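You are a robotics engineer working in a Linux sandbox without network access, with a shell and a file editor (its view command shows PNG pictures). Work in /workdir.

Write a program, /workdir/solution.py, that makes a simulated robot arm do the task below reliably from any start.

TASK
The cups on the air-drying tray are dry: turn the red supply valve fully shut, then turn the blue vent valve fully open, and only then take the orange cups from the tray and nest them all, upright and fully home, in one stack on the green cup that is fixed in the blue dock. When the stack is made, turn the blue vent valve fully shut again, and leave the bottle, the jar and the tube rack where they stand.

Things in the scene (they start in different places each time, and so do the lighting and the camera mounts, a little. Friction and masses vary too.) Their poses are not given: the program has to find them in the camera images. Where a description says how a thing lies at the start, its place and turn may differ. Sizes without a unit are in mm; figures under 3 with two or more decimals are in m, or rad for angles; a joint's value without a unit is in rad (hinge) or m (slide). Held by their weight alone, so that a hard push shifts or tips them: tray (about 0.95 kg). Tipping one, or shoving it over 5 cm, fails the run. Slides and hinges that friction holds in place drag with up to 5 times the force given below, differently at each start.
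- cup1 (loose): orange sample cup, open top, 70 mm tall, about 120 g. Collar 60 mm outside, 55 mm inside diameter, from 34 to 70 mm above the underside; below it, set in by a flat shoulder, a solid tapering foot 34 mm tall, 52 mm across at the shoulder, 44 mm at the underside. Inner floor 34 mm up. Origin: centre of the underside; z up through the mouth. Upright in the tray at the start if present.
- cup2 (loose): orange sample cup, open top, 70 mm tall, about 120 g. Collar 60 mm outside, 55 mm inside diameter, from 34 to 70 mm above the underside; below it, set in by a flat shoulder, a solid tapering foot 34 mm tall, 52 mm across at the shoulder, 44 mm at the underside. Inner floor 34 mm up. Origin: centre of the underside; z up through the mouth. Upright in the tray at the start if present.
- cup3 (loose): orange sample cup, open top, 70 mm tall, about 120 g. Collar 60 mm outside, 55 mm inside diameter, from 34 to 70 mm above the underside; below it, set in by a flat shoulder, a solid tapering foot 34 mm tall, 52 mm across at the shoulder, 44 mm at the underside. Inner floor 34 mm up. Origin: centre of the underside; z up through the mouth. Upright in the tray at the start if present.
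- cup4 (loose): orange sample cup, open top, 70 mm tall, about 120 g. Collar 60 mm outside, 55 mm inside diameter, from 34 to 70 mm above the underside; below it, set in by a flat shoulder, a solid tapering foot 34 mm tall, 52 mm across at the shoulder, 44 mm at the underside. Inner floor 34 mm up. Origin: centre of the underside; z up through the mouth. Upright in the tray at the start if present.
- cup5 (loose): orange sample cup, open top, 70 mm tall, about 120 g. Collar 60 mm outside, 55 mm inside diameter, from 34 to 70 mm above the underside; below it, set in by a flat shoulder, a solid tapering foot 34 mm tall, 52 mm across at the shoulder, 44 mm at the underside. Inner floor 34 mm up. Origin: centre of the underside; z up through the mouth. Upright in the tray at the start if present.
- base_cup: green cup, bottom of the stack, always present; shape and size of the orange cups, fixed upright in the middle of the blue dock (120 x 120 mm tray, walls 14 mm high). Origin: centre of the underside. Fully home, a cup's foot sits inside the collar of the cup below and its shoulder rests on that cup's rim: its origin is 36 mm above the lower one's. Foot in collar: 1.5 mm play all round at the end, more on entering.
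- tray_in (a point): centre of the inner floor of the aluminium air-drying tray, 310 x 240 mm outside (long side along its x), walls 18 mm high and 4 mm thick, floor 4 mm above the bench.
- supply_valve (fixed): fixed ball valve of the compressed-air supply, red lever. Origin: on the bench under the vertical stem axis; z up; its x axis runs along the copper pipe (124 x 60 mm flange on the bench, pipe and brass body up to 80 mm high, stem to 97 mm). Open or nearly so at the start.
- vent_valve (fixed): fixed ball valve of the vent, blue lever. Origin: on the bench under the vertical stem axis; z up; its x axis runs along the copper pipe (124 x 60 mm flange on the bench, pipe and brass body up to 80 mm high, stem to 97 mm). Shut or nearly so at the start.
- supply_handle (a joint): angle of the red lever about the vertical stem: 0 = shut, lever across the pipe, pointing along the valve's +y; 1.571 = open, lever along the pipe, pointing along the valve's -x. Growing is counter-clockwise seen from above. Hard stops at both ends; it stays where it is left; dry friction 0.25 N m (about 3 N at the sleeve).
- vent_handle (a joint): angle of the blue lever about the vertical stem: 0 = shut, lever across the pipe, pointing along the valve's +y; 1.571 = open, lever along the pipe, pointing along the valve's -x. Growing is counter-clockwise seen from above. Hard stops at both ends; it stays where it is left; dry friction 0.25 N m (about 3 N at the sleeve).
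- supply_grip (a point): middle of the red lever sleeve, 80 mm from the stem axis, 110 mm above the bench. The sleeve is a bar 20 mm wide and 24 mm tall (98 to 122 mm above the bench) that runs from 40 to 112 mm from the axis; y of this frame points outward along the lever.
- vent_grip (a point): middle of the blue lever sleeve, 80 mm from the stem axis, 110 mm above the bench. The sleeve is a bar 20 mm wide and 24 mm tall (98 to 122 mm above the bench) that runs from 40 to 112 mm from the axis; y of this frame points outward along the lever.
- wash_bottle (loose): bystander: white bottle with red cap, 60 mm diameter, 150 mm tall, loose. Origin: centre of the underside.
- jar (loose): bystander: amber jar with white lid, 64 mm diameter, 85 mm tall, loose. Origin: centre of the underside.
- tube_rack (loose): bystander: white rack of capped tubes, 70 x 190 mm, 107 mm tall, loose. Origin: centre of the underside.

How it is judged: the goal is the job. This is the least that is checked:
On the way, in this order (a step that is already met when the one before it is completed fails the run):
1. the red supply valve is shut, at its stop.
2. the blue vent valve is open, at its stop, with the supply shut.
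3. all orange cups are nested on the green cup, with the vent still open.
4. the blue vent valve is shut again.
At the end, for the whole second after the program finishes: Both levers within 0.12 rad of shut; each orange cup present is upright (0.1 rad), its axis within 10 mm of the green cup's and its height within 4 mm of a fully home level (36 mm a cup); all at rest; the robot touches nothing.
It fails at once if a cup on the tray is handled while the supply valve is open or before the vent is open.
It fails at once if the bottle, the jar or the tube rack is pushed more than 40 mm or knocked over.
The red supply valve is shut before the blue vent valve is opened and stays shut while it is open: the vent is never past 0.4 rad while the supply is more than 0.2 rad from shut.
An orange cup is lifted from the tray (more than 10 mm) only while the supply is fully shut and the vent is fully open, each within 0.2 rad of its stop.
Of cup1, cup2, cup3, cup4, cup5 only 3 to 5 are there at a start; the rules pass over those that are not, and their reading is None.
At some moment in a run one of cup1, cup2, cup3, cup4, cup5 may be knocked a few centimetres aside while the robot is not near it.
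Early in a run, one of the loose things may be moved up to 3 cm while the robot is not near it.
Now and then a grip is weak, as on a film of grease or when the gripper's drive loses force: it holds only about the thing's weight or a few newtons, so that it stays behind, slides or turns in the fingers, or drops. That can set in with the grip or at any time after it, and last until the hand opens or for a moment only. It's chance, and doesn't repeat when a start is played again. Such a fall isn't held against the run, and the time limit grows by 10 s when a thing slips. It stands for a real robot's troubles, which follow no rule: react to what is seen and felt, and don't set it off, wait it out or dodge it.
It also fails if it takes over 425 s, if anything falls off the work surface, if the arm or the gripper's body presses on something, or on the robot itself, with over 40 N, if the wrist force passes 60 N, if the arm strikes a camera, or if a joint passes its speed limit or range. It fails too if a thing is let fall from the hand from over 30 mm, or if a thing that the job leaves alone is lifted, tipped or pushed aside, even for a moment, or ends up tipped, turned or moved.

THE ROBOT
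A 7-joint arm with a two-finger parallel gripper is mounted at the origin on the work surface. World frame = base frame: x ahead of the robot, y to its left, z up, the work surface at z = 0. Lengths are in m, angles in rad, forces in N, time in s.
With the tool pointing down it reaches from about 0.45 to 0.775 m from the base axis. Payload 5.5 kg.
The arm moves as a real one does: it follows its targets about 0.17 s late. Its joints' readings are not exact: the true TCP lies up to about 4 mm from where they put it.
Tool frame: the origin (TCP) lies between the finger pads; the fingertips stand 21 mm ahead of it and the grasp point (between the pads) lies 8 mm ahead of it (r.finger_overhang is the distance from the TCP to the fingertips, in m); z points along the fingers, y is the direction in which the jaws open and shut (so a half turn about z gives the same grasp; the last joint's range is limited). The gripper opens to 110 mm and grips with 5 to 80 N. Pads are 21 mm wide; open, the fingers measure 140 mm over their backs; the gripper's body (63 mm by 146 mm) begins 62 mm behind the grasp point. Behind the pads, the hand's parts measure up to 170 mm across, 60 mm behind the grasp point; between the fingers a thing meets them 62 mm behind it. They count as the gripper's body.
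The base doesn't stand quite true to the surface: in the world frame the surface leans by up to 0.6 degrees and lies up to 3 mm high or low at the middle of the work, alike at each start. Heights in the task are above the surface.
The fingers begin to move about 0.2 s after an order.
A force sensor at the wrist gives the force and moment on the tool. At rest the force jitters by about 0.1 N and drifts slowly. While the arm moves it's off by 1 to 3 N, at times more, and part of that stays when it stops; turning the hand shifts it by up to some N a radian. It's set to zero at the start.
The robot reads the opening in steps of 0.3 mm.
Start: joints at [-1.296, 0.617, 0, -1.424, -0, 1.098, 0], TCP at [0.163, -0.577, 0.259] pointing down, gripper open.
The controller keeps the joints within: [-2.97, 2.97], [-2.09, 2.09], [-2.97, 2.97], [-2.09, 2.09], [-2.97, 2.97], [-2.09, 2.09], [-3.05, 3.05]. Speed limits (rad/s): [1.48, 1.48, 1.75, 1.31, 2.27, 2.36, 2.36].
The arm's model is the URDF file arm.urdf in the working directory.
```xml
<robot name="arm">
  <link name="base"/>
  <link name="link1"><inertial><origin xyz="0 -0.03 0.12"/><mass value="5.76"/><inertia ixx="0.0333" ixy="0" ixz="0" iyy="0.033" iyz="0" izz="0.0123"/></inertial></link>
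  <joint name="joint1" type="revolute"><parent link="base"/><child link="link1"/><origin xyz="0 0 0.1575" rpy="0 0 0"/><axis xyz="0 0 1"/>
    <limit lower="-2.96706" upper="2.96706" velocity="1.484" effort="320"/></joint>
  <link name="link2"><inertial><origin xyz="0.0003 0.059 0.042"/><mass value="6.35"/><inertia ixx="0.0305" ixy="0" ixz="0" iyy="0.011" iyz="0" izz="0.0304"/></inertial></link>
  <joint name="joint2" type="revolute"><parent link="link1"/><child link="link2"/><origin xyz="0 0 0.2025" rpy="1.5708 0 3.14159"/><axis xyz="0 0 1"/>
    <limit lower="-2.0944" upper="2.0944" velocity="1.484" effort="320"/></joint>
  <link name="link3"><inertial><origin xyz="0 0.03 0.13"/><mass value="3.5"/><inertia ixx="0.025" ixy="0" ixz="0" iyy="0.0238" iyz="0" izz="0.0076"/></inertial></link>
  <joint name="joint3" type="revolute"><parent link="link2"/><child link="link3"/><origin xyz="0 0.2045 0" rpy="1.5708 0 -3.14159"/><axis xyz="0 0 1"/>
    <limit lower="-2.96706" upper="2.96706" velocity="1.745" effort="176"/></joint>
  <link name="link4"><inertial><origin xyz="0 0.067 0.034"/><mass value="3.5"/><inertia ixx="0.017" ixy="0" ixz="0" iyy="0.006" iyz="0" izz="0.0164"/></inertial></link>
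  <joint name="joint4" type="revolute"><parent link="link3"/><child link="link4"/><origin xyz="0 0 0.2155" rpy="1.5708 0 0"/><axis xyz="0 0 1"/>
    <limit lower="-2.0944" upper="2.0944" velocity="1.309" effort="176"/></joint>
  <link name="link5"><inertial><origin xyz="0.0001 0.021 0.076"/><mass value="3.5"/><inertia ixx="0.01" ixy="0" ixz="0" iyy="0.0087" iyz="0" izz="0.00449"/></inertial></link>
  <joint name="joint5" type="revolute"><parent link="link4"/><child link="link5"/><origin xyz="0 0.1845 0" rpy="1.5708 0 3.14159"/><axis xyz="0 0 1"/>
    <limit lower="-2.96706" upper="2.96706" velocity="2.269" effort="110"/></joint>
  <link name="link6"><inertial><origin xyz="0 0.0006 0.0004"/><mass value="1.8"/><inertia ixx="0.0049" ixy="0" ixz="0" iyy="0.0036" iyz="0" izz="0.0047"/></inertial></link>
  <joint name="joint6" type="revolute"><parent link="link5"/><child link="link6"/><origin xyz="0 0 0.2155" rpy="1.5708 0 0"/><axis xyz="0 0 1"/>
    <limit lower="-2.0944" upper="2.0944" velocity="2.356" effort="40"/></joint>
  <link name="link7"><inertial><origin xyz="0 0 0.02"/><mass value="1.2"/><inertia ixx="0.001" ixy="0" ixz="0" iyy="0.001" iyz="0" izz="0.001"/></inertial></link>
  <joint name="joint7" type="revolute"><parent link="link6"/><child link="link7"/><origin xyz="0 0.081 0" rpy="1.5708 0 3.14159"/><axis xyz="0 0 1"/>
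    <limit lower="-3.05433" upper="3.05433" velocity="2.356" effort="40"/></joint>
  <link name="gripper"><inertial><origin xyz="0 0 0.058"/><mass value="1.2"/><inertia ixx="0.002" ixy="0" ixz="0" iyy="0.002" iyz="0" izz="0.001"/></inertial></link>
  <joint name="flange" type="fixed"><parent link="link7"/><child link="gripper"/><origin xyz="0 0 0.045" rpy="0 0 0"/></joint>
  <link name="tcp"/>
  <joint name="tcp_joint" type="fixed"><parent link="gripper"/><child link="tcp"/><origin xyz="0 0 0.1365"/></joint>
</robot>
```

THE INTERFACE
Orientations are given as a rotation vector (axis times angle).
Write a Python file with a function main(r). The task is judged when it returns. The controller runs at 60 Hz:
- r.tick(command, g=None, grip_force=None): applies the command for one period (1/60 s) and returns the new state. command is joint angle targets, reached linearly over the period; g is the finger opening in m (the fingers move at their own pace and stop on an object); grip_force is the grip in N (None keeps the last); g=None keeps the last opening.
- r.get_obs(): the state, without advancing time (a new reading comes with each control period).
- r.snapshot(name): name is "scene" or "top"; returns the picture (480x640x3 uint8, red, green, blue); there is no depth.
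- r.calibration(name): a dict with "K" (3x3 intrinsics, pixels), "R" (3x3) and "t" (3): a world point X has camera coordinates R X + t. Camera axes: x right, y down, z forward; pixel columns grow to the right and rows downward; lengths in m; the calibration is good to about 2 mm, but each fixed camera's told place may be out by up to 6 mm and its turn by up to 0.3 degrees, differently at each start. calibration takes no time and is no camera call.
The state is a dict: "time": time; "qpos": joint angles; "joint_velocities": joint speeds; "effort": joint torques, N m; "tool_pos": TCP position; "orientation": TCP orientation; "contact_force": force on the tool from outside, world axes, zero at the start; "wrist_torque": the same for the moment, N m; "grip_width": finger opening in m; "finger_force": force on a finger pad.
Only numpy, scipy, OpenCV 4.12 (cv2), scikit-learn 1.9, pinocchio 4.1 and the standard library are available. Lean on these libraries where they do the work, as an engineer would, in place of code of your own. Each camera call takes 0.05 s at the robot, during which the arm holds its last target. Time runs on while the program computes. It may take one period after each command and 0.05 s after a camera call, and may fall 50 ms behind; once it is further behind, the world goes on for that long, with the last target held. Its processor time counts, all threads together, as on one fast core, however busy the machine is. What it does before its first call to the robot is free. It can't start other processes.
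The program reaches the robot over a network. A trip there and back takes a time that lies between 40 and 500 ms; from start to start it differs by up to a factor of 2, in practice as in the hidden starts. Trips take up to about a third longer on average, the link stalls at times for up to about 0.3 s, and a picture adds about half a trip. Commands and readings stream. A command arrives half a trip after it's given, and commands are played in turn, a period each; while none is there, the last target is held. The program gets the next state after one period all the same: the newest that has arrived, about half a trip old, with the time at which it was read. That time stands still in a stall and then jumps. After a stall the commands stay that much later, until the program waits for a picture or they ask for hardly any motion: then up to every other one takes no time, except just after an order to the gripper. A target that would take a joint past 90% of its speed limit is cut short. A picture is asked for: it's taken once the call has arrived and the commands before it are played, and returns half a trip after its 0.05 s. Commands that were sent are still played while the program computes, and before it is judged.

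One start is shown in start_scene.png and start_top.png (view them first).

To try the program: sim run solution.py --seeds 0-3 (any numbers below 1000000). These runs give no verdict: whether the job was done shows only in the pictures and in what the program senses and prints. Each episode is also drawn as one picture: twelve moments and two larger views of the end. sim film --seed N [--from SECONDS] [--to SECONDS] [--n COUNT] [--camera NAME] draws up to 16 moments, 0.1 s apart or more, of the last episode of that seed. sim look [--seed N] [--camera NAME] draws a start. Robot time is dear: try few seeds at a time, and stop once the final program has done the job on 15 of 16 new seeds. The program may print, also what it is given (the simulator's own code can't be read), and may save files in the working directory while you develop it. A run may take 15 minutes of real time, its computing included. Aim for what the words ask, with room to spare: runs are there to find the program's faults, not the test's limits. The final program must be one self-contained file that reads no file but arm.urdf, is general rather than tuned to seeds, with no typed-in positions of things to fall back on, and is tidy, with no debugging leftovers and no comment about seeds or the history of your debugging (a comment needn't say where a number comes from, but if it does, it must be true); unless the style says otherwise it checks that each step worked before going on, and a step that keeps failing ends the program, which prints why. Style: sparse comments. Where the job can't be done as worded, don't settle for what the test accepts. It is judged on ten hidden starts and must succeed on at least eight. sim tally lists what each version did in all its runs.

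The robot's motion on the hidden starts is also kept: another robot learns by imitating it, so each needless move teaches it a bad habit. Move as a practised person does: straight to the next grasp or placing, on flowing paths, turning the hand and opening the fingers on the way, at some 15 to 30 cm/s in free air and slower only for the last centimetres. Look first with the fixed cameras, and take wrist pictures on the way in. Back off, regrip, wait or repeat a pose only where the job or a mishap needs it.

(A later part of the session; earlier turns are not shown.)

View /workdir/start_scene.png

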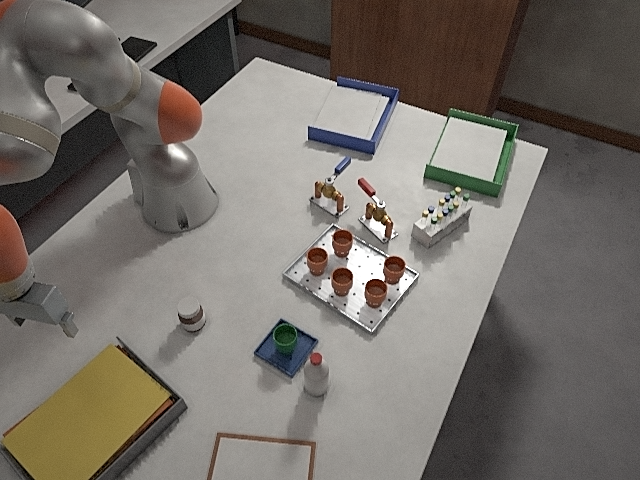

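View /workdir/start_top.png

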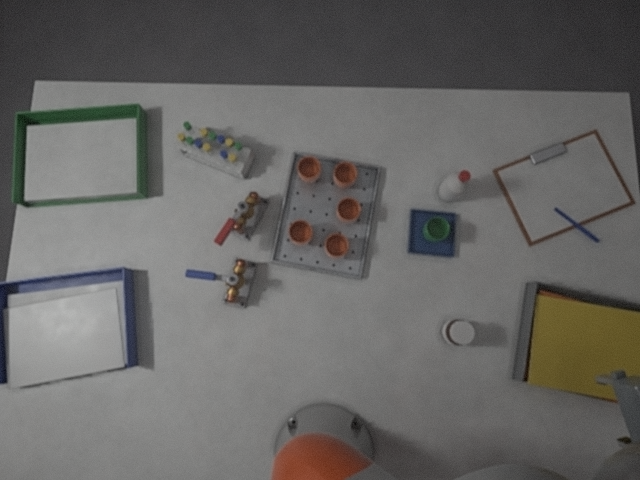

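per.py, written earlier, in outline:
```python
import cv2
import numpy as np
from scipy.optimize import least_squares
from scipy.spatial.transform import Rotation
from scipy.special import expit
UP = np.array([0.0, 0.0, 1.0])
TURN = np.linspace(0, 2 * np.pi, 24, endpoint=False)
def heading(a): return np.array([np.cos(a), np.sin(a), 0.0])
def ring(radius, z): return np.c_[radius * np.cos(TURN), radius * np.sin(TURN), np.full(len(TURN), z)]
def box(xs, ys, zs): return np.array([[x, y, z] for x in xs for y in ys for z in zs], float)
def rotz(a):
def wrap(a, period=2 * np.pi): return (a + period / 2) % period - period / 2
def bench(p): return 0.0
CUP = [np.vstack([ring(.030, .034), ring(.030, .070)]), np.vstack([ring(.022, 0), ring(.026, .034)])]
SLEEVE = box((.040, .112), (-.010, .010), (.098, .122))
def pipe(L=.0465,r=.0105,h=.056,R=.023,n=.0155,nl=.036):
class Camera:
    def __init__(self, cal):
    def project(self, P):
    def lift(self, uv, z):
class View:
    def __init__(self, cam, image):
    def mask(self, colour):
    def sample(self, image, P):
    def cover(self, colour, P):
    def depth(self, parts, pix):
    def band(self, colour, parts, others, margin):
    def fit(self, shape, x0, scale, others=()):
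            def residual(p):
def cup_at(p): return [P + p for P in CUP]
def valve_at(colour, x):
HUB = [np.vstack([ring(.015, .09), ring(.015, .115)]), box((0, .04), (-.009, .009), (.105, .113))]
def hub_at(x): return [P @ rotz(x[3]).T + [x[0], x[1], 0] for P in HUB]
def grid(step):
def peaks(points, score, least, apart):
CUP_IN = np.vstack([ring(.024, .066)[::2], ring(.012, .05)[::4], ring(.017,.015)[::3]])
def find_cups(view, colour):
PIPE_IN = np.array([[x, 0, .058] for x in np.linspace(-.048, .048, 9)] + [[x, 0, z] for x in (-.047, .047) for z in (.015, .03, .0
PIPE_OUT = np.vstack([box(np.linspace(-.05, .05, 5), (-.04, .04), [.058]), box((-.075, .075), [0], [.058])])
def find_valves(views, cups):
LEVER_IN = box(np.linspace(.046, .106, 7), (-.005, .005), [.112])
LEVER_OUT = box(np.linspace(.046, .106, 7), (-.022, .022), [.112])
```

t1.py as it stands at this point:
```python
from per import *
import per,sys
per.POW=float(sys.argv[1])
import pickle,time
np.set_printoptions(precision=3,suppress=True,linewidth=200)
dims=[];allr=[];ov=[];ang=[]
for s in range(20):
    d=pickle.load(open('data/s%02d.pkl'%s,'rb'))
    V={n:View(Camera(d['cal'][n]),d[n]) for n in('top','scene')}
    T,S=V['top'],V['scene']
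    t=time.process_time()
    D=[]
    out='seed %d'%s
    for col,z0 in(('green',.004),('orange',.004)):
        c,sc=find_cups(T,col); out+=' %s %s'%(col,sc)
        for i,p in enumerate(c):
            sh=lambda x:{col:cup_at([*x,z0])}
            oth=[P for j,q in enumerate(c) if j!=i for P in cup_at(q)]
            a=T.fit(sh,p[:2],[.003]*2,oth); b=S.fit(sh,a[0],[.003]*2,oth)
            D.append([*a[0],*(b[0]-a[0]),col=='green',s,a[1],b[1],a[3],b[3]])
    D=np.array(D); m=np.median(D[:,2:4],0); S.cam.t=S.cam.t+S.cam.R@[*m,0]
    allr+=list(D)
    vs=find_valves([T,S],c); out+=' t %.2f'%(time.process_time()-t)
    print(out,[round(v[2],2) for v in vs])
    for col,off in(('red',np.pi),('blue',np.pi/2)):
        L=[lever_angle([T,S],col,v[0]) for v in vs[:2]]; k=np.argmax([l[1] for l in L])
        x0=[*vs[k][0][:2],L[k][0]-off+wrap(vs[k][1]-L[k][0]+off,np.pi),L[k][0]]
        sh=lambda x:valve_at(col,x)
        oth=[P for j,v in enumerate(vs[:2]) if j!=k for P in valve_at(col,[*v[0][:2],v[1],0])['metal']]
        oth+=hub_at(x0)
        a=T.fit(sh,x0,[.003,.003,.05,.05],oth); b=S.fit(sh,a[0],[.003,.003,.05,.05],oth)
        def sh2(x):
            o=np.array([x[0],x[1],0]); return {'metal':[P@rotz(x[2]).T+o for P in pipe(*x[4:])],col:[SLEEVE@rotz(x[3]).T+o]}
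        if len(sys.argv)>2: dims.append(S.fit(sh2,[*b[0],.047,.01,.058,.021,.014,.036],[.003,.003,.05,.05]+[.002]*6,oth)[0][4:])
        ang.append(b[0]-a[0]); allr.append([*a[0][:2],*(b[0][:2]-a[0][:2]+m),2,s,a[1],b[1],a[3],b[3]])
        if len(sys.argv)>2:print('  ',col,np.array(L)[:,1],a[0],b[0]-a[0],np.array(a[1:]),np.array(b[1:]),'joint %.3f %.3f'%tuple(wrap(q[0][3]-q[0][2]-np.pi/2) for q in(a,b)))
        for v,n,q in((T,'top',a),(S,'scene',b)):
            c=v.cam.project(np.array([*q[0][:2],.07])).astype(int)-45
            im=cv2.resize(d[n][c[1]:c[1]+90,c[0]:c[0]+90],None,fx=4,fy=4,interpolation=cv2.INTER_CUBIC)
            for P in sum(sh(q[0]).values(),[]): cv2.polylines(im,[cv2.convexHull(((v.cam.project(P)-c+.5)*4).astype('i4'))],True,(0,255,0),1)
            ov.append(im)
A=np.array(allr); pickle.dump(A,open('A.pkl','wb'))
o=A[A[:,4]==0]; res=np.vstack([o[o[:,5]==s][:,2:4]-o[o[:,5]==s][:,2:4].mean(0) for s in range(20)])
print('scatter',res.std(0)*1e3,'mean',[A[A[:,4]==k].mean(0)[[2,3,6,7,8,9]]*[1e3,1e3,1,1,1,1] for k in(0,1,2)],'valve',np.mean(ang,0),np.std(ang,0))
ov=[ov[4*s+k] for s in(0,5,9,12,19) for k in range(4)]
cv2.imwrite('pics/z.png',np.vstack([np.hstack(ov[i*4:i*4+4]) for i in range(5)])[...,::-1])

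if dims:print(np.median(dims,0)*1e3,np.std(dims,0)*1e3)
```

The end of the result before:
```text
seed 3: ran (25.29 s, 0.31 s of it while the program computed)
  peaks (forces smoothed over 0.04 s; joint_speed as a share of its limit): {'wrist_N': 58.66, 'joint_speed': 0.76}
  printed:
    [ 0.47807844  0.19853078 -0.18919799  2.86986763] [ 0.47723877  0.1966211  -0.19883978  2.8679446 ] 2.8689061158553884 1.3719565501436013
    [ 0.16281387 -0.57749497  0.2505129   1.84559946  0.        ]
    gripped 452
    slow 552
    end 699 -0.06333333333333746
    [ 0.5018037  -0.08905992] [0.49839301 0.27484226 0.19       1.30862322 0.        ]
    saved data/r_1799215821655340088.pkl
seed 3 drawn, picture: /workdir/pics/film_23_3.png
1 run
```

```bash
cd /workdir; python3 - <<'E'
import pickle,glob,numpy as np,cv2
np.set_printoptions(precision=2,suppress=True,linewidth=200)
d=pickle.load(open(sorted(glob.glob('data/r_*'))[-1],'rb'))
x=np.load('data/valve.npy')
import pinocchio as pin
m=pin.buildModelFromUrdf('arm.urdf');D=m.createData()
def fk(q): pin.framesForwardKinematics(m,D,q); return D.oMf[m.getFrameId('tcp')].translation.copy()
for i in list(range(300,640,8))+list(range(640,800,3)):
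    q,g,f,o=d['log'][i]; p=o['tool_pos']-[*x[:2],0]; a=np.arctan2(p[1],p[0]); c=fk(q)-[*x[:2],0]
    u=np.array([np.cos(a),np.sin(a),0]);t=np.array([-u[1],u[0],0]);F=o['contact_force']
    print(i,'t%.2f cmd %.3f a %.3f r %.1f z %.1f'%(o['time'],np.arctan2(c[1],c[0]),a,np.hypot(*p[:2])*1e3,p[2]*1e3),np.array([F@u,F@t,F[2]]),o['wrist_torque'],'w %.1f ff %.1f'%(o['grip_width']*1e3,o['finger_force']))
ims=[]
from per import *
for n,im,o,_ in d['pics'][2:]:
    c=Camera(d['cal'][n]).project(o['tool_pos']+[0,0,.03]).astype(int)-70; c=c.clip(0,(500,340))
    ims.append(cv2.resize(im[c[1]:c[1]+140,c[0]:c[0]+140],None,fx=3.4,fy=3.4,interpolation=cv2.INTER_CUBIC))
cv2.imwrite('pics/z.png',np.vstack([np.hstack(ims[::2]),np.hstack(ims[1::2])])[...,::-1])
E
```

View /workdir/pics/z.png

View /workdir/pics/film_23_3.png

```text
300 t6.10 cmd 2.869 a 2.869 r 80.0 z 198.0 [-0.02  0.23 -0.21] [ 0.   -0.02  0.01] w 55.1 ff 0.0
308 t7.13 cmd 2.869 a 2.869 r 80.0 z 198.0 [ 0.05  0.11 -0.25] [ 0.   -0.02  0.01] w 55.1 ff 0.0
316 t7.31 cmd 2.869 a 2.869 r 80.0 z 198.0 [-0.07  0.3  -0.38] [ 0.   -0.01 -0.01] w 55.1 ff 0.0
324 t7.45 cmd 2.869 a 2.869 r 80.0 z 198.0 [-0.08 -0.07 -0.05] [-0.   -0.01 -0.  ] w 55.1 ff 0.0
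332 t7.58 cmd 2.869 a 2.869 r 80.0 z 197.6 [-0.13  0.2  -0.05] [ 0.   -0.    0.01] w 55.1 ff 0.0
340 t7.72 cmd 2.869 a 2.868 r 79.9 z 194.9 [0.22 0.54 0.62] [-0.   -0.01  0.01] w 55.1 ff 0.0
348 t7.87 cmd 2.869 a 2.868 r 79.9 z 184.3 [0.17 0.8  1.22] [-0.01 -0.02  0.01] w 55.1 ff 0.0
356 t8.00 cmd 2.869 a 2.867 r 79.8 z 168.3 [0.47 0.18 0.42] [ 0.01 -0.   -0.  ] w 55.1 ff 0.0
364 t8.11 cmd 2.869 a 2.867 r 79.8 z 153.2 [-0.3   0.23  0.44] [ 0.   -0.02  0.01] w 55.1 ff 0.0
372 t8.24 cmd 2.869 a 2.868 r 79.9 z 136.1 [ 0.4   0.09 -0.95] [-0.   -0.01  0.  ] w 55.1 ff 0.0
380 t8.37 cmd 2.869 a 2.869 r 80.0 z 125.2 [ 0.25  0.48 -0.61] [-0. -0. -0.] w 55.1 ff 0.0
388 t8.48 cmd 2.869 a 2.869 r 80.0 z 120.3 [ 0.07  0.06 -0.67] [-0.   -0.01  0.01] w 55.1 ff 0.0
396 t8.64 cmd 2.869 a 2.869 r 80.0 z 118.4 [ 0.5   0.06 -0.28] [ 0.   -0.01 -0.01] w 46.0 ff 0.0
404 t8.77 cmd 2.869 a 2.867 r 80.1 z 118.2 [ 2.77 -1.21  4.6 ] [0.48 0.38 0.49] w 20.2 ff 20.2
412 t8.90 cmd 2.869 a 2.867 r 80.1 z 118.1 [ 3.38 -0.94  6.66] [0.43 0.51 0.49] w 20.2 ff 20.2
420 t9.03 cmd 2.869 a 2.867 r 80.1 z 118.1 [ 3.55 -0.93  7.  ] [0.42 0.52 0.49] w 20.2 ff 20.2
428 t9.19 cmd 2.869 a 2.867 r 80.1 z 118.1 [ 3.46 -0.63  7.41] [0.4  0.53 0.48] w 20.2 ff 20.2
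436 t9.31 cmd 2.869 a 2.867 r 80.1 z 118.1 [ 3.65 -0.81  7.36] [0.39 0.54 0.48] w 20.2 ff 20.2
444 t9.44 cmd 2.869 a 2.867 r 80.1 z 118.1 [ 3.4  -0.78  7.36] [0.42 0.53 0.5 ] w 20.2 ff 20.2
452 t9.55 cmd 2.869 a 2.867 r 80.1 z 118.1 [ 3.72 -0.74  7.5 ] [0.41 0.54 0.48] w 20.2 ff 20.2
460 t9.65 cmd 2.843 a 2.867 r 80.1 z 118.1 [ 3.43 -0.66  7.22] [0.4  0.53 0.47] w 20.2 ff 20.2
468 t9.84 cmd 2.773 a 2.867 r 80.1 z 118.1 [ 3.48 -0.78  7.5 ] [0.4  0.54 0.48] w 20.2 ff 20.2
476 t9.93 cmd 2.665 a 2.867 r 80.1 z 118.1 [ 3.56 -0.43  7.67] [0.41 0.54 0.49] w 20.2 ff 20.2
484 t10.13 cmd 2.530 a 2.848 r 80.1 z 118.1 [5.39 0.63 9.85] [0.34 0.85 0.52] w 20.2 ff 20.2
492 t10.27 cmd 2.376 a 2.801 r 80.2 z 118.1 [ 6.51  1.81 12.24] [0.31 1.23 0.44] w 20.2 ff 20.1
500 t10.40 cmd 2.212 a 2.735 r 80.3 z 118.2 [10.87  2.38 15.64] [0.52 1.91 0.39] w 20.2 ff 20.0
508 t10.53 cmd 2.046 a 2.628 r 80.4 z 118.2 [15.89  4.73 21.72] [0.83 2.87 0.24] w 20.2 ff 19.9
516 t10.63 cmd 1.887 a 2.528 r 80.5 z 118.2 [19.76  7.4  24.55] [1.13 3.53 0.06] w 20.2 ff 19.7
524 t10.79 cmd 1.743 a 2.353 r 80.6 z 118.3 [20.99  7.56 23.27] [ 1.84  3.31 -0.  ] w 19.9 ff 19.9
532 t10.93 cmd 1.625 a 2.194 r 80.6 z 118.3 [19.49  9.82 23.6 ] [ 1.99  3.24 -0.18] w 19.9 ff 20.0
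540 t11.06 cmd 1.539 a 2.033 r 80.5 z 118.4 [16.96 13.14 25.05] [ 1.67  3.3  -0.45] w 19.9 ff 20.0
548 t11.17 cmd 1.496 a 1.908 r 80.5 z 118.4 [13.71 14.33 23.84] [ 1.45  3.28 -0.59] w 19.9 ff 20.1
556 t11.32 cmd 1.492 a 1.751 r 80.4 z 118.4 [ 9.23 15.69 23.84] [ 1.04  3.13 -0.63] w 19.9 ff 20.2
564 t11.47 cmd 1.492 a 1.625 r 80.3 z 118.4 [ 4.96 15.09 23.82] [ 0.62  2.94 -0.63] w 20.2 ff 20.2
572 t11.59 cmd 1.492 a 1.552 r 80.3 z 118.4 [ 1.97 14.19 23.88] [ 0.32  2.85 -0.63] w 20.2 ff 20.3
580 t11.70 cmd 1.492 a 1.518 r 80.2 z 118.4 [ 0.38 13.95 24.35] [ 0.13  2.83 -0.61] w 20.2 ff 20.3
588 t11.85 cmd 1.492 a 1.503 r 80.2 z 118.4 [-0.5  14.11 24.04] [ 0.    2.84 -0.6 ] w 20.2 ff 20.3
596 t11.99 cmd 1.479 a 1.500 r 80.2 z 118.4 [-0.57 14.02 24.17] [-0.02  2.84 -0.61] w 20.2 ff 20.3
604 t12.12 cmd 1.465 a 1.500 r 80.2 z 118.4 [-0.51 14.15 24.33] [-0.03  2.82 -0.6 ] w 20.2 ff 20.3
612 t12.22 cmd 1.452 a 1.499 r 80.2 z 118.4 [-0.64 14.35 24.32] [-0.05  2.82 -0.6 ] w 20.2 ff 20.3
620 t12.38 cmd 1.439 a 1.491 r 80.2 z 118.4 [-0.84 14.3  24.41] [-0.05  2.86 -0.61] w 20.2 ff 20.3
628 t12.53 cmd 1.425 a 1.480 r 80.2 z 118.4 [-1.22 14.58 24.5 ] [-0.09  2.87 -0.62] w 20.2 ff 20.3
636 t12.65 cmd 1.412 a 1.470 r 80.2 z 118.4 [-1.72 14.45 24.49] [-0.11  2.92 -0.61] w 20.2 ff 20.3
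640 t12.72 cmd 1.405 a 1.463 r 80.2 z 118.4 [-1.44 14.11 24.39] [-0.12  2.87 -0.6 ] w 20.2 ff 20.3
643 t12.78 cmd 1.400 a 1.458 r 80.1 z 118.4 [-1.88 14.07 24.43] [-0.14  2.88 -0.61] w 20.2 ff 20.3
646 t12.78 cmd 1.395 a 1.457 r 80.1 z 118.4 [-1.95 14.35 24.39] [-0.13  2.89 -0.6 ] w 20.2 ff 20.3
649 t12.83 cmd 1.390 a 1.452 r 80.1 z 118.4 [-2.23 14.42 24.47] [-0.14  2.9  -0.6 ] w 20.2 ff 20.3
652 t12.88 cmd 1.385 a 1.447 r 80.1 z 118.4 [-2.05 14.21 24.26] [-0.15  2.91 -0.61] w 20.2 ff 20.3
655 t12.90 cmd 1.380 a 1.446 r 80.1 z 118.4 [-1.88 14.21 24.39] [-0.15  2.92 -0.61] w 20.2 ff 20.3
658 t12.95 cmd 1.375 a 1.441 r 80.1 z 118.4 [-2.14 14.12 24.38] [-0.17  2.93 -0.62] w 20.2 ff 20.3
661 t13.07 cmd 1.370 a 1.428 r 80.1 z 118.4 [-2.91 14.34 24.41] [-0.2   2.89 -0.6 ] w 20.2 ff 20.3
664 t13.13 cmd 1.365 a 1.422 r 80.1 z 118.4 [-2.89 14.22 24.79] [-0.22  2.91 -0.6 ] w 20.2 ff 20.3
667 t13.18 cmd 1.360 a 1.417 r 80.1 z 118.4 [-2.96 14.26 24.66] [-0.23  2.95 -0.6 ] w 20.2 ff 20.3
670 t13.22 cmd 1.355 a 1.414 r 80.1 z 118.4 [-3.31 14.52 24.82] [-0.23  2.97 -0.62] w 20.2 ff 20.3
673 t13.27 cmd 1.350 a 1.409 r 80.1 z 118.4 [-3.4  14.55 24.41] [-0.25  2.95 -0.62] w 20.2 ff 20.3
676 t13.33 cmd 1.345 a 1.403 r 80.1 z 118.4 [-3.59 14.81 25.06] [-0.27  2.98 -0.63] w 20.2 ff 20.3
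679 t13.38 cmd 1.340 a 1.397 r 80.0 z 118.4 [-3.75 13.93 24.81] [-0.26  2.95 -0.59] w 20.2 ff 20.3
682 t13.43 cmd 1.335 a 1.392 r 80.0 z 118.4 [-3.7  13.72 24.52] [-0.29  2.95 -0.61] w 20.2 ff 20.3
685 t13.48 cmd 1.330 a 1.388 r 80.0 z 118.4 [-3.29 18.68 27.09] [-0.04  3.85 -0.5 ] w 20.2 ff 20.2
688 t13.53 cmd 1.325 a 1.387 r 80.0 z 118.4 [-4.14 23.06 29.69] [ 0.01  4.59 -0.3 ] w 20.2 ff 20.0
691 t13.58 cmd 1.320 a 1.386 r 80.0 z 118.4 [-4.92 27.22 32.06] [ 0.02  5.36 -0.12] w 19.9 ff 19.8
694 t13.63 cmd 1.315 a 1.385 r 80.0 z 118.3 [-5.01 30.66 34.19] [ 0.12  6.09 -0.11] w 19.9 ff 19.9
697 t13.68 cmd 1.310 a 1.384 r 80.0 z 118.3 [-6.12 34.71 37.17] [ 0.19  6.89 -0.04] w 19.9 ff 19.9
700 t13.73 cmd 1.309 a 1.383 r 79.9 z 118.3 [-7.14 39.1  39.9 ] [0.25 7.67 0.05] w 19.9 ff 19.9
703 t13.78 cmd 1.309 a 1.381 r 79.9 z 118.3 [-8.34 40.19 40.89] [0.18 7.92 0.2 ] w 20.2 ff 19.9
706 t13.83 cmd 1.309 a 1.377 r 79.9 z 118.2 [-8.52 39.76 40.53] [0.16 7.96 0.3 ] w 21.1 ff 19.9
709 t13.85 cmd 1.309 a 1.375 r 79.9 z 118.2 [-9.31 40.03 40.3 ] [0.13 7.99 0.34] w 21.1 ff 19.9
712 t13.89 cmd 1.309 a 1.371 r 79.8 z 118.2 [-9.64 39.98 40.03] [0.1  8.02 0.37] w 21.9 ff 20.0
715 t13.94 cmd 1.309 a 1.366 r 79.8 z 118.2 [-10.2   40.25  40.04] [0.03 8.08 0.42] w 22.7 ff 20.0
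718 t14.01 cmd 1.309 a 1.360 r 79.7 z 118.2 [-11.13  40.24  40.21] [-0.06  8.15  0.46] w 23.8 ff 20.0
721 t14.06 cmd 1.309 a 1.355 r 79.7 z 118.2 [-11.94  40.76  40.36] [-0.14  8.2   0.48] w 24.7 ff 20.1
724 t14.10 cmd 1.309 a 1.351 r 79.6 z 118.2 [-12.33  40.48  40.21] [-0.21  8.24  0.49] w 25.2 ff 20.1
727 t14.15 cmd 1.309 a 1.347 r 79.6 z 118.2 [-13.05  40.21  40.18] [-0.28  8.28  0.52] w 26.0 ff 20.1
730 t14.20 cmd 1.309 a 1.344 r 79.5 z 118.2 [-13.16  40.19  39.89] [-0.28  8.31  0.52] w 26.3 ff 20.2
733 t14.25 cmd 1.309 a 1.343 r 79.5 z 118.2 [-13.4   40.13  40.24] [-0.32  8.34  0.53] w 26.6 ff 20.2
736 t14.30 cmd 1.309 a 1.342 r 79.5 z 118.2 [-13.78  40.02  40.37] [-0.34  8.36  0.53] w 26.9 ff 20.2
739 t14.35 cmd 1.309 a 1.341 r 79.5 z 118.2 [-14.14  39.84  40.33] [-0.36  8.34  0.53] w 26.9 ff 20.2
742 t14.39 cmd 1.309 a 1.341 r 79.5 z 118.1 [-13.93  40.34  40.36] [-0.35  8.35  0.55] w 27.1 ff 20.2
745 t14.44 cmd 1.309 a 1.341 r 79.5 z 118.1 [-13.71  40.07  40.22] [-0.36  8.37  0.54] w 27.1 ff 20.2
748 t15.55 cmd 1.309 a 1.340 r 79.5 z 118.1 [-13.85  40.14  40.19] [-0.36  8.34  0.54] w 27.1 ff 20.2
751 t15.57 cmd 1.309 a 1.340 r 79.5 z 118.1 [-13.9   40.18  40.45] [-0.37  8.37  0.54] w 27.1 ff 20.2
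754 t15.61 cmd 1.309 a 1.340 r 79.5 z 118.1 [-13.73  40.35  40.28] [-0.37  8.37  0.53] w 27.1 ff 20.2
757 t15.66 cmd 1.309 a 1.340 r 79.5 z 118.1 [-14.18  40.05  40.44] [-0.37  8.38  0.54] w 27.1 ff 20.2
760 t15.71 cmd 1.309 a 1.340 r 79.5 z 118.1 [-14.11  40.11  40.2 ] [-0.37  8.36  0.54] w 27.1 ff 20.2
763 t15.76 cmd 1.309 a 1.340 r 79.5 z 118.1 [-14.03  40.03  40.3 ] [-0.36  8.37  0.54] w 27.1 ff 20.2
766 t15.82 cmd 1.309 a 1.340 r 79.5 z 118.1 [-13.85  40.35  40.12] [-0.36  8.36  0.54] w 27.1 ff 20.2
769 t15.87 cmd 1.309 a 1.340 r 79.5 z 118.1 [-13.79  40.21  40.16] [-0.36  8.36  0.54] w 27.1 ff 20.2
772 t15.93 cmd 1.309 a 1.340 r 79.5 z 118.1 [-13.87  40.13  40.25] [-0.37  8.36  0.55] w 27.1 ff 20.2
775 t15.97 cmd 1.309 a 1.340 r 79.5 z 118.1 [-13.83  40.06  40.15] [-0.37  8.37  0.53] w 27.1 ff 20.2
778 t16.03 cmd 1.309 a 1.330 r 79.7 z 118.1 [-0.37 -0.88 -1.16] [-0.01 -0.1  -0.  ] w 31.9 ff 0.0
781 t16.08 cmd 1.309 a 1.312 r 80.0 z 118.1 [ 0.15 -0.52 -0.6 ] [-0.01 -0.07 -0.01] w 45.4 ff 0.0
784 t16.15 cmd 1.309 a 1.309 r 80.0 z 118.0 [ 0.02 -0.16 -0.31] [-0.01 -0.    0.  ] w 52.6 ff 0.0
787 t16.20 cmd 1.309 a 1.309 r 80.0 z 118.0 [-0.17  0.07 -0.34] [-0.01 -0.    0.  ] w 54.3 ff 0.0
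790 t16.21 cmd 1.309 a 1.309 r 80.0 z 118.0 [-0.21 -0.02 -0.38] [ 0.   -0.02  0.  ] w 54.3 ff 0.0
793 t16.24 cmd 1.309 a 1.309 r 80.0 z 118.0 [ 0.07 -0.18 -0.53] [0. 0. 0.] w 54.6 ff 0.0
796 t16.29 cmd 1.309 a 1.309 r 80.0 z 118.0 [-0.2   0.12 -0.25] [-0.01 -0.01  0.  ] w 54.8 ff 0.0
799 t16.35 cmd 1.309 a 1.309 r 80.0 z 118.0 [ 0.07 -0.05 -0.32] [ 0.   -0.01  0.  ] w 54.8 ff 0.0
```

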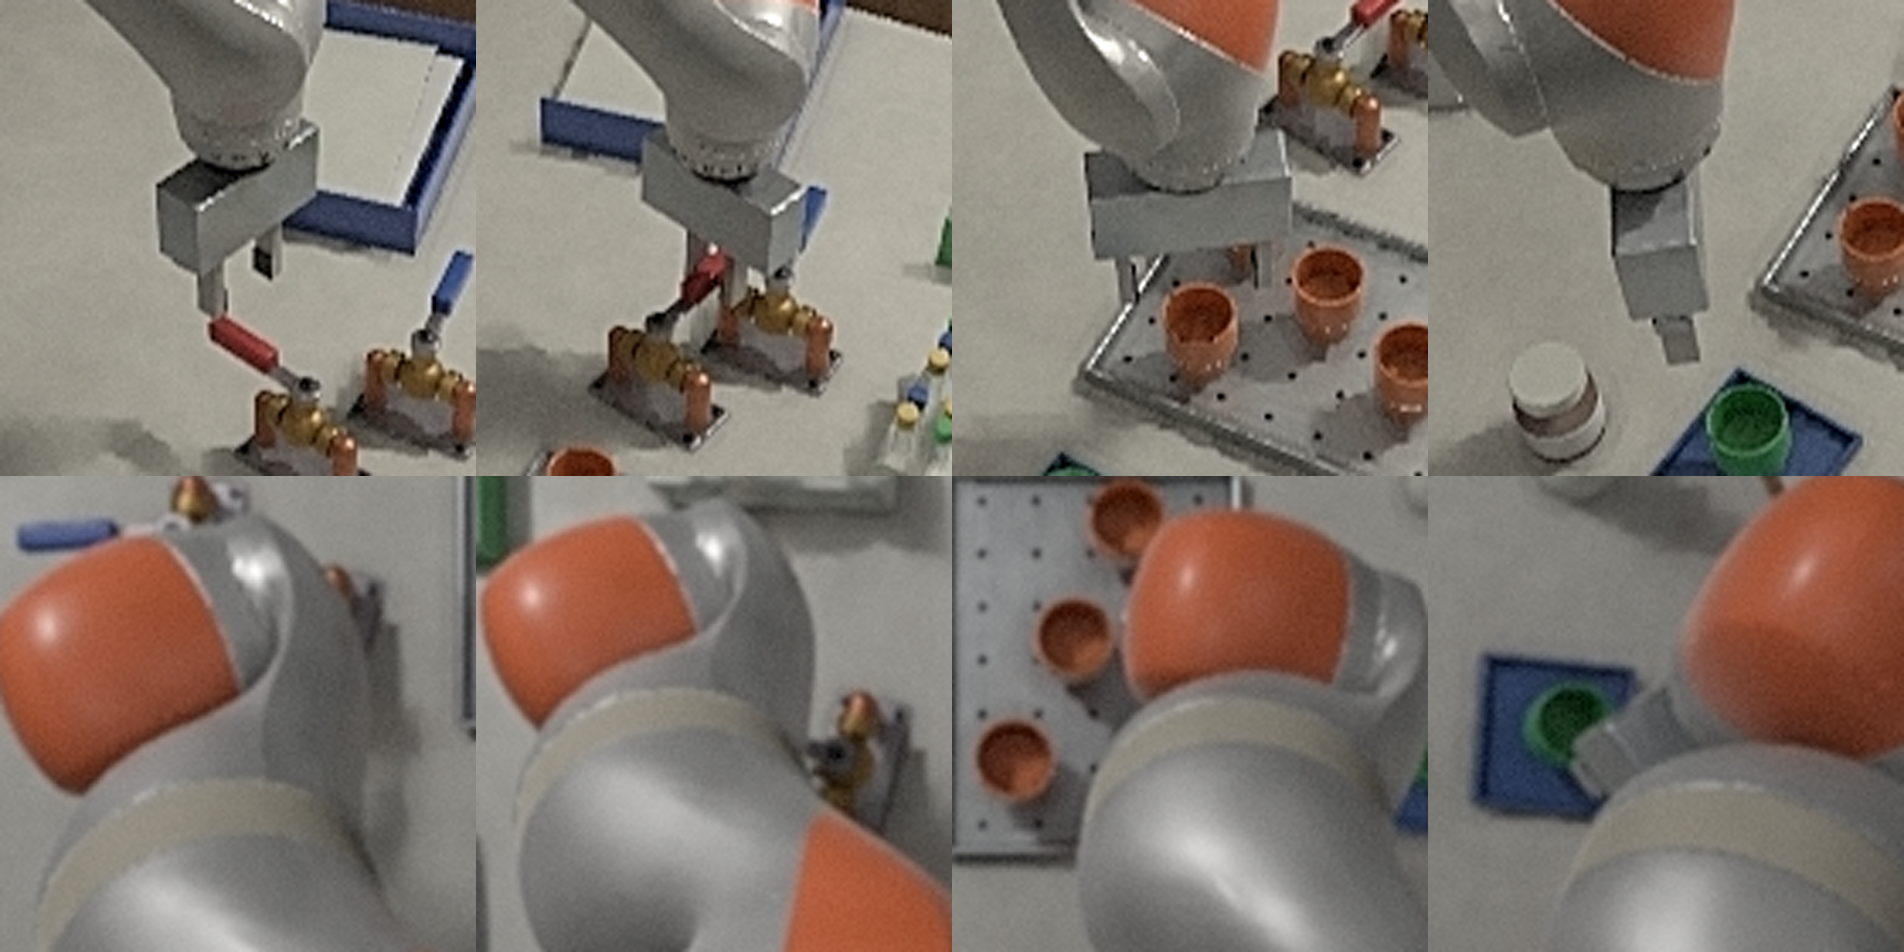

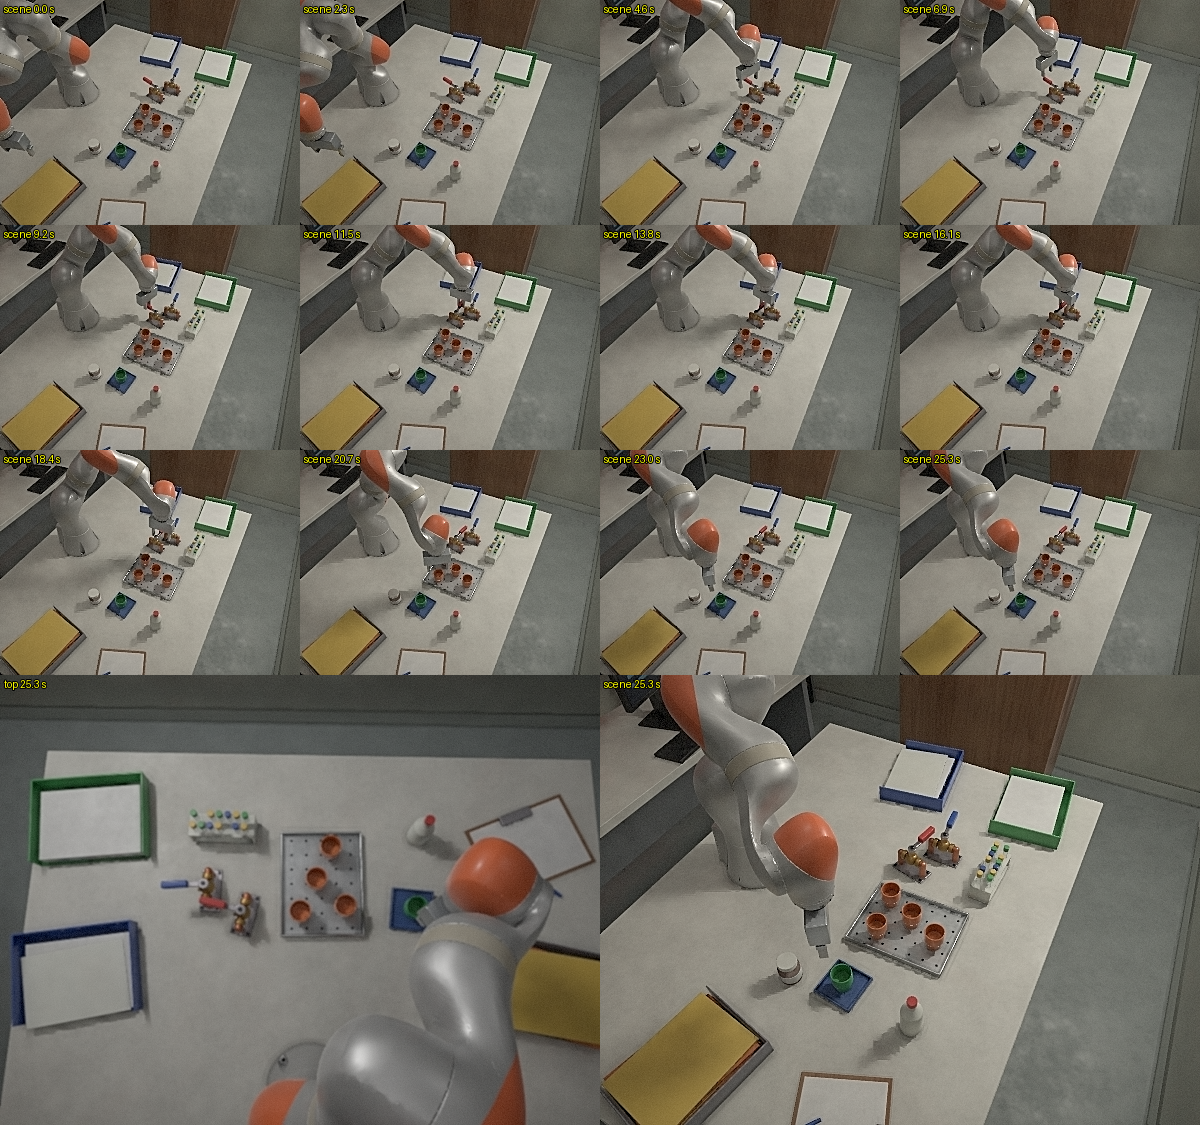

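```bash
cd /workdir; python3 - <<'E'
s=open('t1.py').read()
s=s.replace("        ang.append(","        VV[s,col]=np.r_[(a[0][:2]+b[0][:2])/2+m/2,b[0][2],(a[0][3]+b[0][3])/2]\n        ang.append(").replace("dims=[];","VV={};dims=[];")
s+="\npickle.dump(VV,open('VV.pkl','wb'))"
open('t1.py','w').write(s)
E
python3 t1.py .5 | tail -1; cat > t2.py <<'E'
from per import *
import pickle
np.set_printoptions(precision=3,suppress=True,linewidth=200)
VV=pickle.load(open('VV.pkl','rb'))
def lever(x,a): return np.array([x[:2]+heading(a)[:2]*r+heading(a+np.pi/2)[:2]*w for r in np.arange(0,.1121,.002) for w in(-.01,0,.01)])
def dist(A,B): return np.linalg.norm(A[:,None]-B,axis=2).min()
im=np.full((1400,1750,3),255,'u1')
for s in range(20):
    R,B=VV[s,'red'],VV[s,'blue']
    sw=np.linspace(0,np.pi/2,40)
    d1=[dist(lever(R,R[2]+np.pi/2+a),lever(B,B[3])) for a in sw]
    d2=[dist(lever(R,R[2]+np.pi/2),lever(B,B[2]+np.pi/2+a)) for a in sw]
    print(s,R[:2],B[:2],'sep %.0f  supply sweep %.0f  vent sweep %.0f'%(np.linalg.norm(R[:2]-B[:2])*1e3,min(d1)*1e3,min(d2)*1e3), 'blocked at %.2f'%sw[np.argmax(np.array(d2)<.0015)] if min(d2)<.0015 else '')
    px=lambda p:(int((.5-p[1])*750)+350*(s%5),int((.72-p[0])*700)+350*(s//5))
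    for x,c in((R,(0,0,255)),(B,(255,0,0))):
        for a,w in((0,14),(np.pi/2,14),(np.pi/4,1)): cv2.line(im,px(x),px(x[:2]+.105*heading(x[2]+np.pi/2+a)[:2]),c,w)
    cv2.putText(im,str(s),px([.68,.48]),0,1,(0,0,0))
cv2.imwrite('pics/z.png',im)
A=pickle.load(open('A.pkl','rb'))
ct,cs=np.array([.3,.02,1.23]),np.array([.93,-.78,1.2])
g=(A[:,:2]-cs[:2])/1.15-(A[:,:2]-ct[:2])/1.17
h=(A[:,2:4]*g).sum(1)/(g*g).sum(1)
X=np.c_[np.ones(len(A)),A[:,0]-.55,A[:,1],A[:,4]==1,A[:,4]==2]
print(np.linalg.lstsq(X,h,rcond=None)[0]*1e3, np.linalg.lstsq(X[:,:4],h,rcond=None)[0]*1e3)
E
python3 t2.py
```

View /workdir/pics/z.png

```text
scatter [1.011 0.768] mean [array([-1.609,  2.067,  0.066,  0.087, -0.515, -0.442]), array([-1.084,  2.008,  0.058,  0.066, -0.379, -0.604]), array([-3.261,  3.997,  0.092,  0.098, -0.607, -0.287])] valve [-0.002  0.002 -0.016  0.011] [0.002 0.003 0.026 0.022]
0 [0.501 0.226] [0.651 0.116] sep 186  supply sweep 123  vent sweep 67 
1 [0.658 0.128] [0.45  0.289] sep 263  supply sweep 145  vent sweep 237 
2 [0.655 0.227] [0.568 0.35 ] sep 151  supply sweep 35  vent sweep 35 
3 [0.478 0.198] [0.547 0.303] sep 126  supply sweep 27  vent sweep 0 blocked at 1.25
4 [0.456 0.325] [0.645 0.183] sep 236  supply sweep 163  vent sweep 114 
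5 [0.584 0.275] [0.368 0.326] sep 222  supply sweep 101  vent sweep 187 
6 [0.576 0.286] [0.365 0.241] sep 216  supply sweep 86  vent sweep 145 
7 [0.388 0.319] [0.624 0.123] sep 306  supply sweep 248  vent sweep 185 
8 [0.55  0.217] [0.37  0.212] sep 180  supply sweep 53  vent sweep 101 
9 [0.635 0.34 ] [0.446 0.365] sep 191  supply sweep 68  vent sweep 120 
10 [0.456 0.285] [0.621 0.252] sep 168  supply sweep 63  vent sweep 44 
11 [0.349 0.364] [0.511 0.252] sep 197  supply sweep 171  vent sweep 80 
12 [0.511 0.311] [0.356 0.272] sep 160  supply sweep 38  vent sweep 117 
13 [0.591 0.213] [0.383 0.232] sep 209  supply sweep 87  vent sweep 189 
14 [0.623 0.251] [0.434 0.203] sep 195  supply sweep 28  vent sweep 126 
15 [0.559 0.164] [0.412 0.318] sep 212  supply sweep 95  vent sweep 149 
16 [0.652 0.246] [0.422 0.257] sep 230  supply sweep 108  vent sweep 209 
17 [0.526 0.32 ] [0.594 0.204] sep 134  supply sweep 57  vent sweep 18 
18 [0.673 0.252] [0.417 0.327] sep 266  supply sweep 145  vent sweep 242 
19 [0.383 0.411] [0.545 0.262] sep 220  supply sweep 100  vent sweep 104 
[3.091 6.092 6.547 1.732 1.245] [3.294 6.173 9.821 2.556]
```

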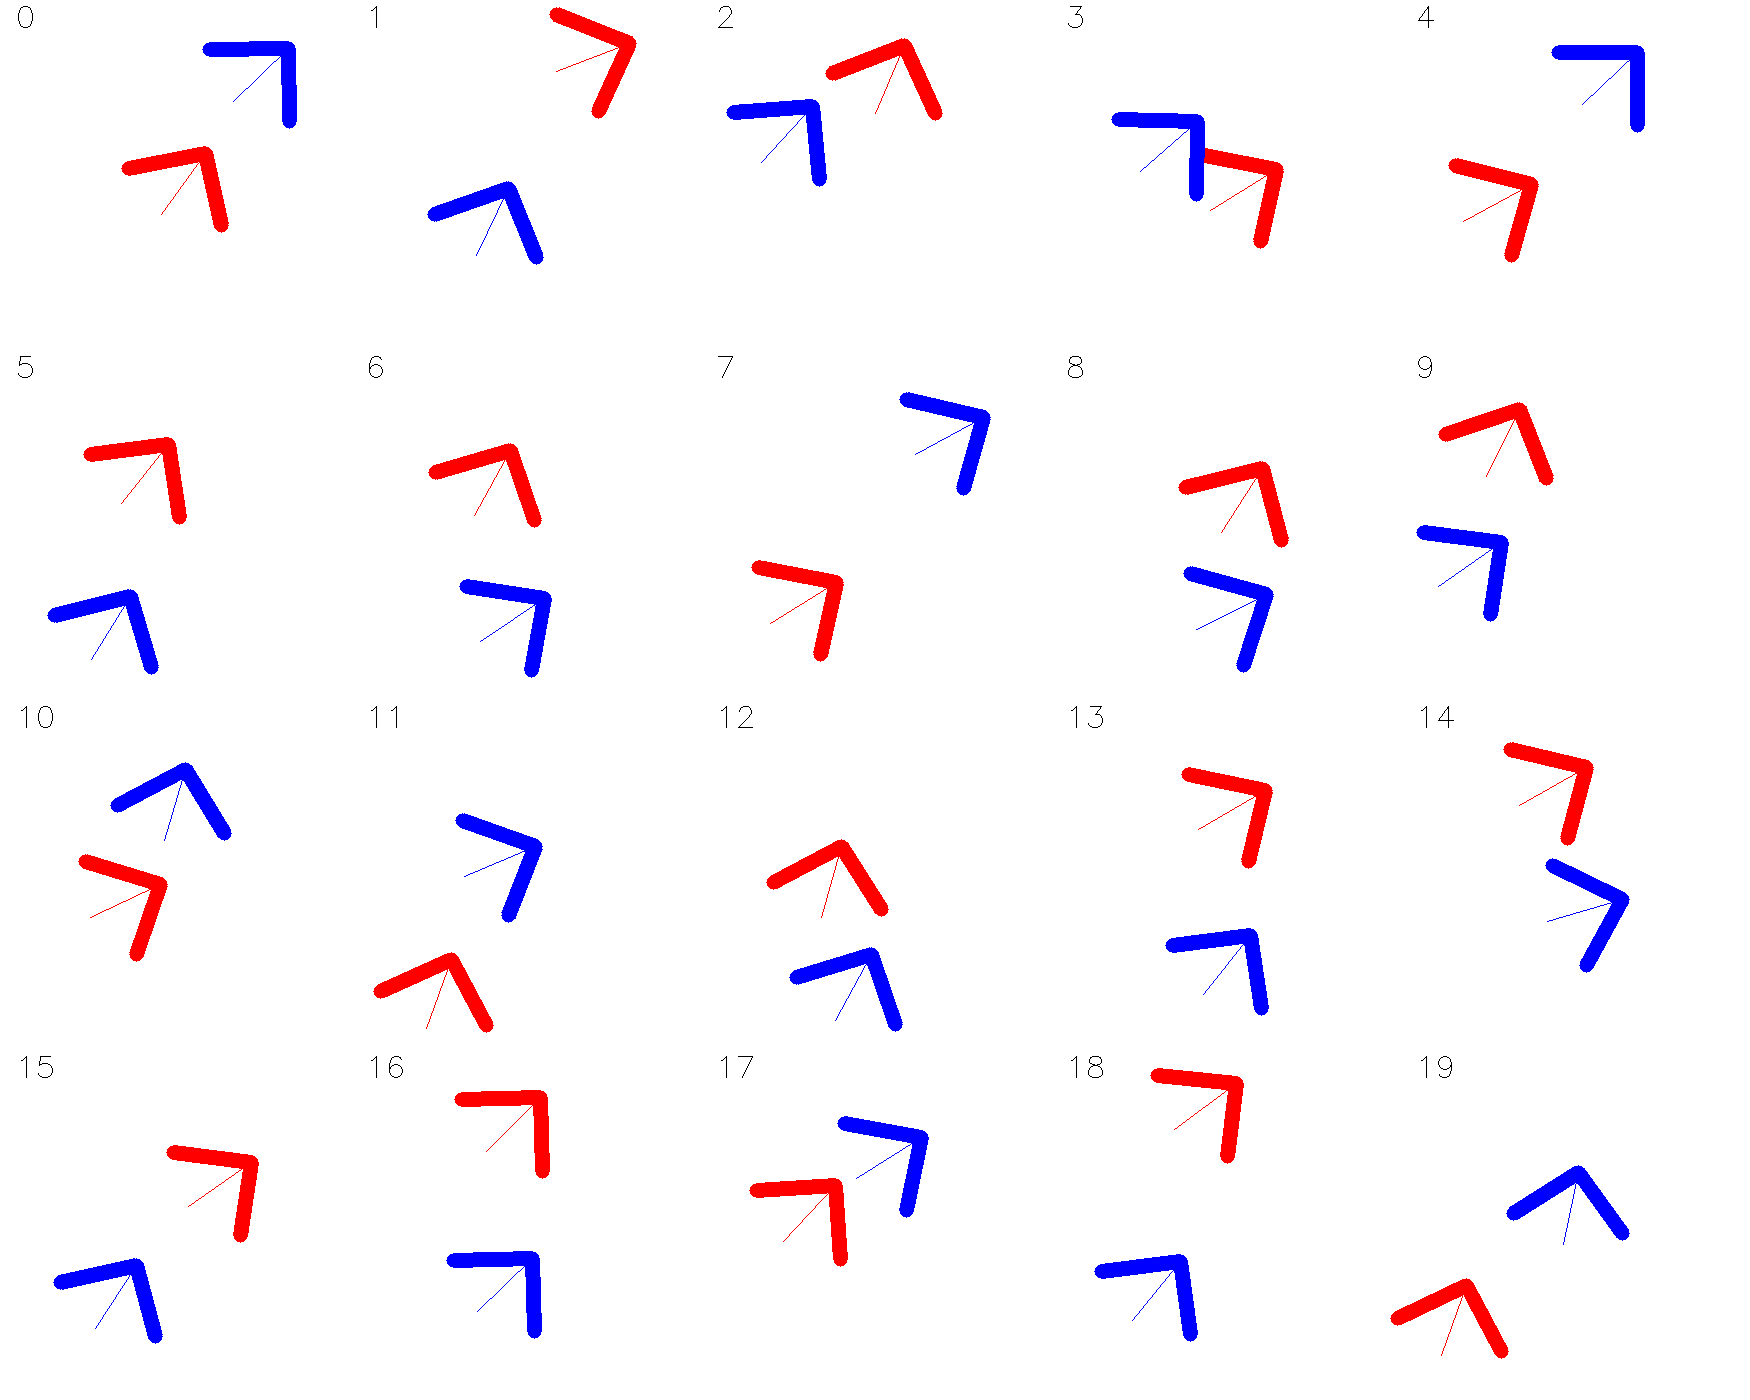

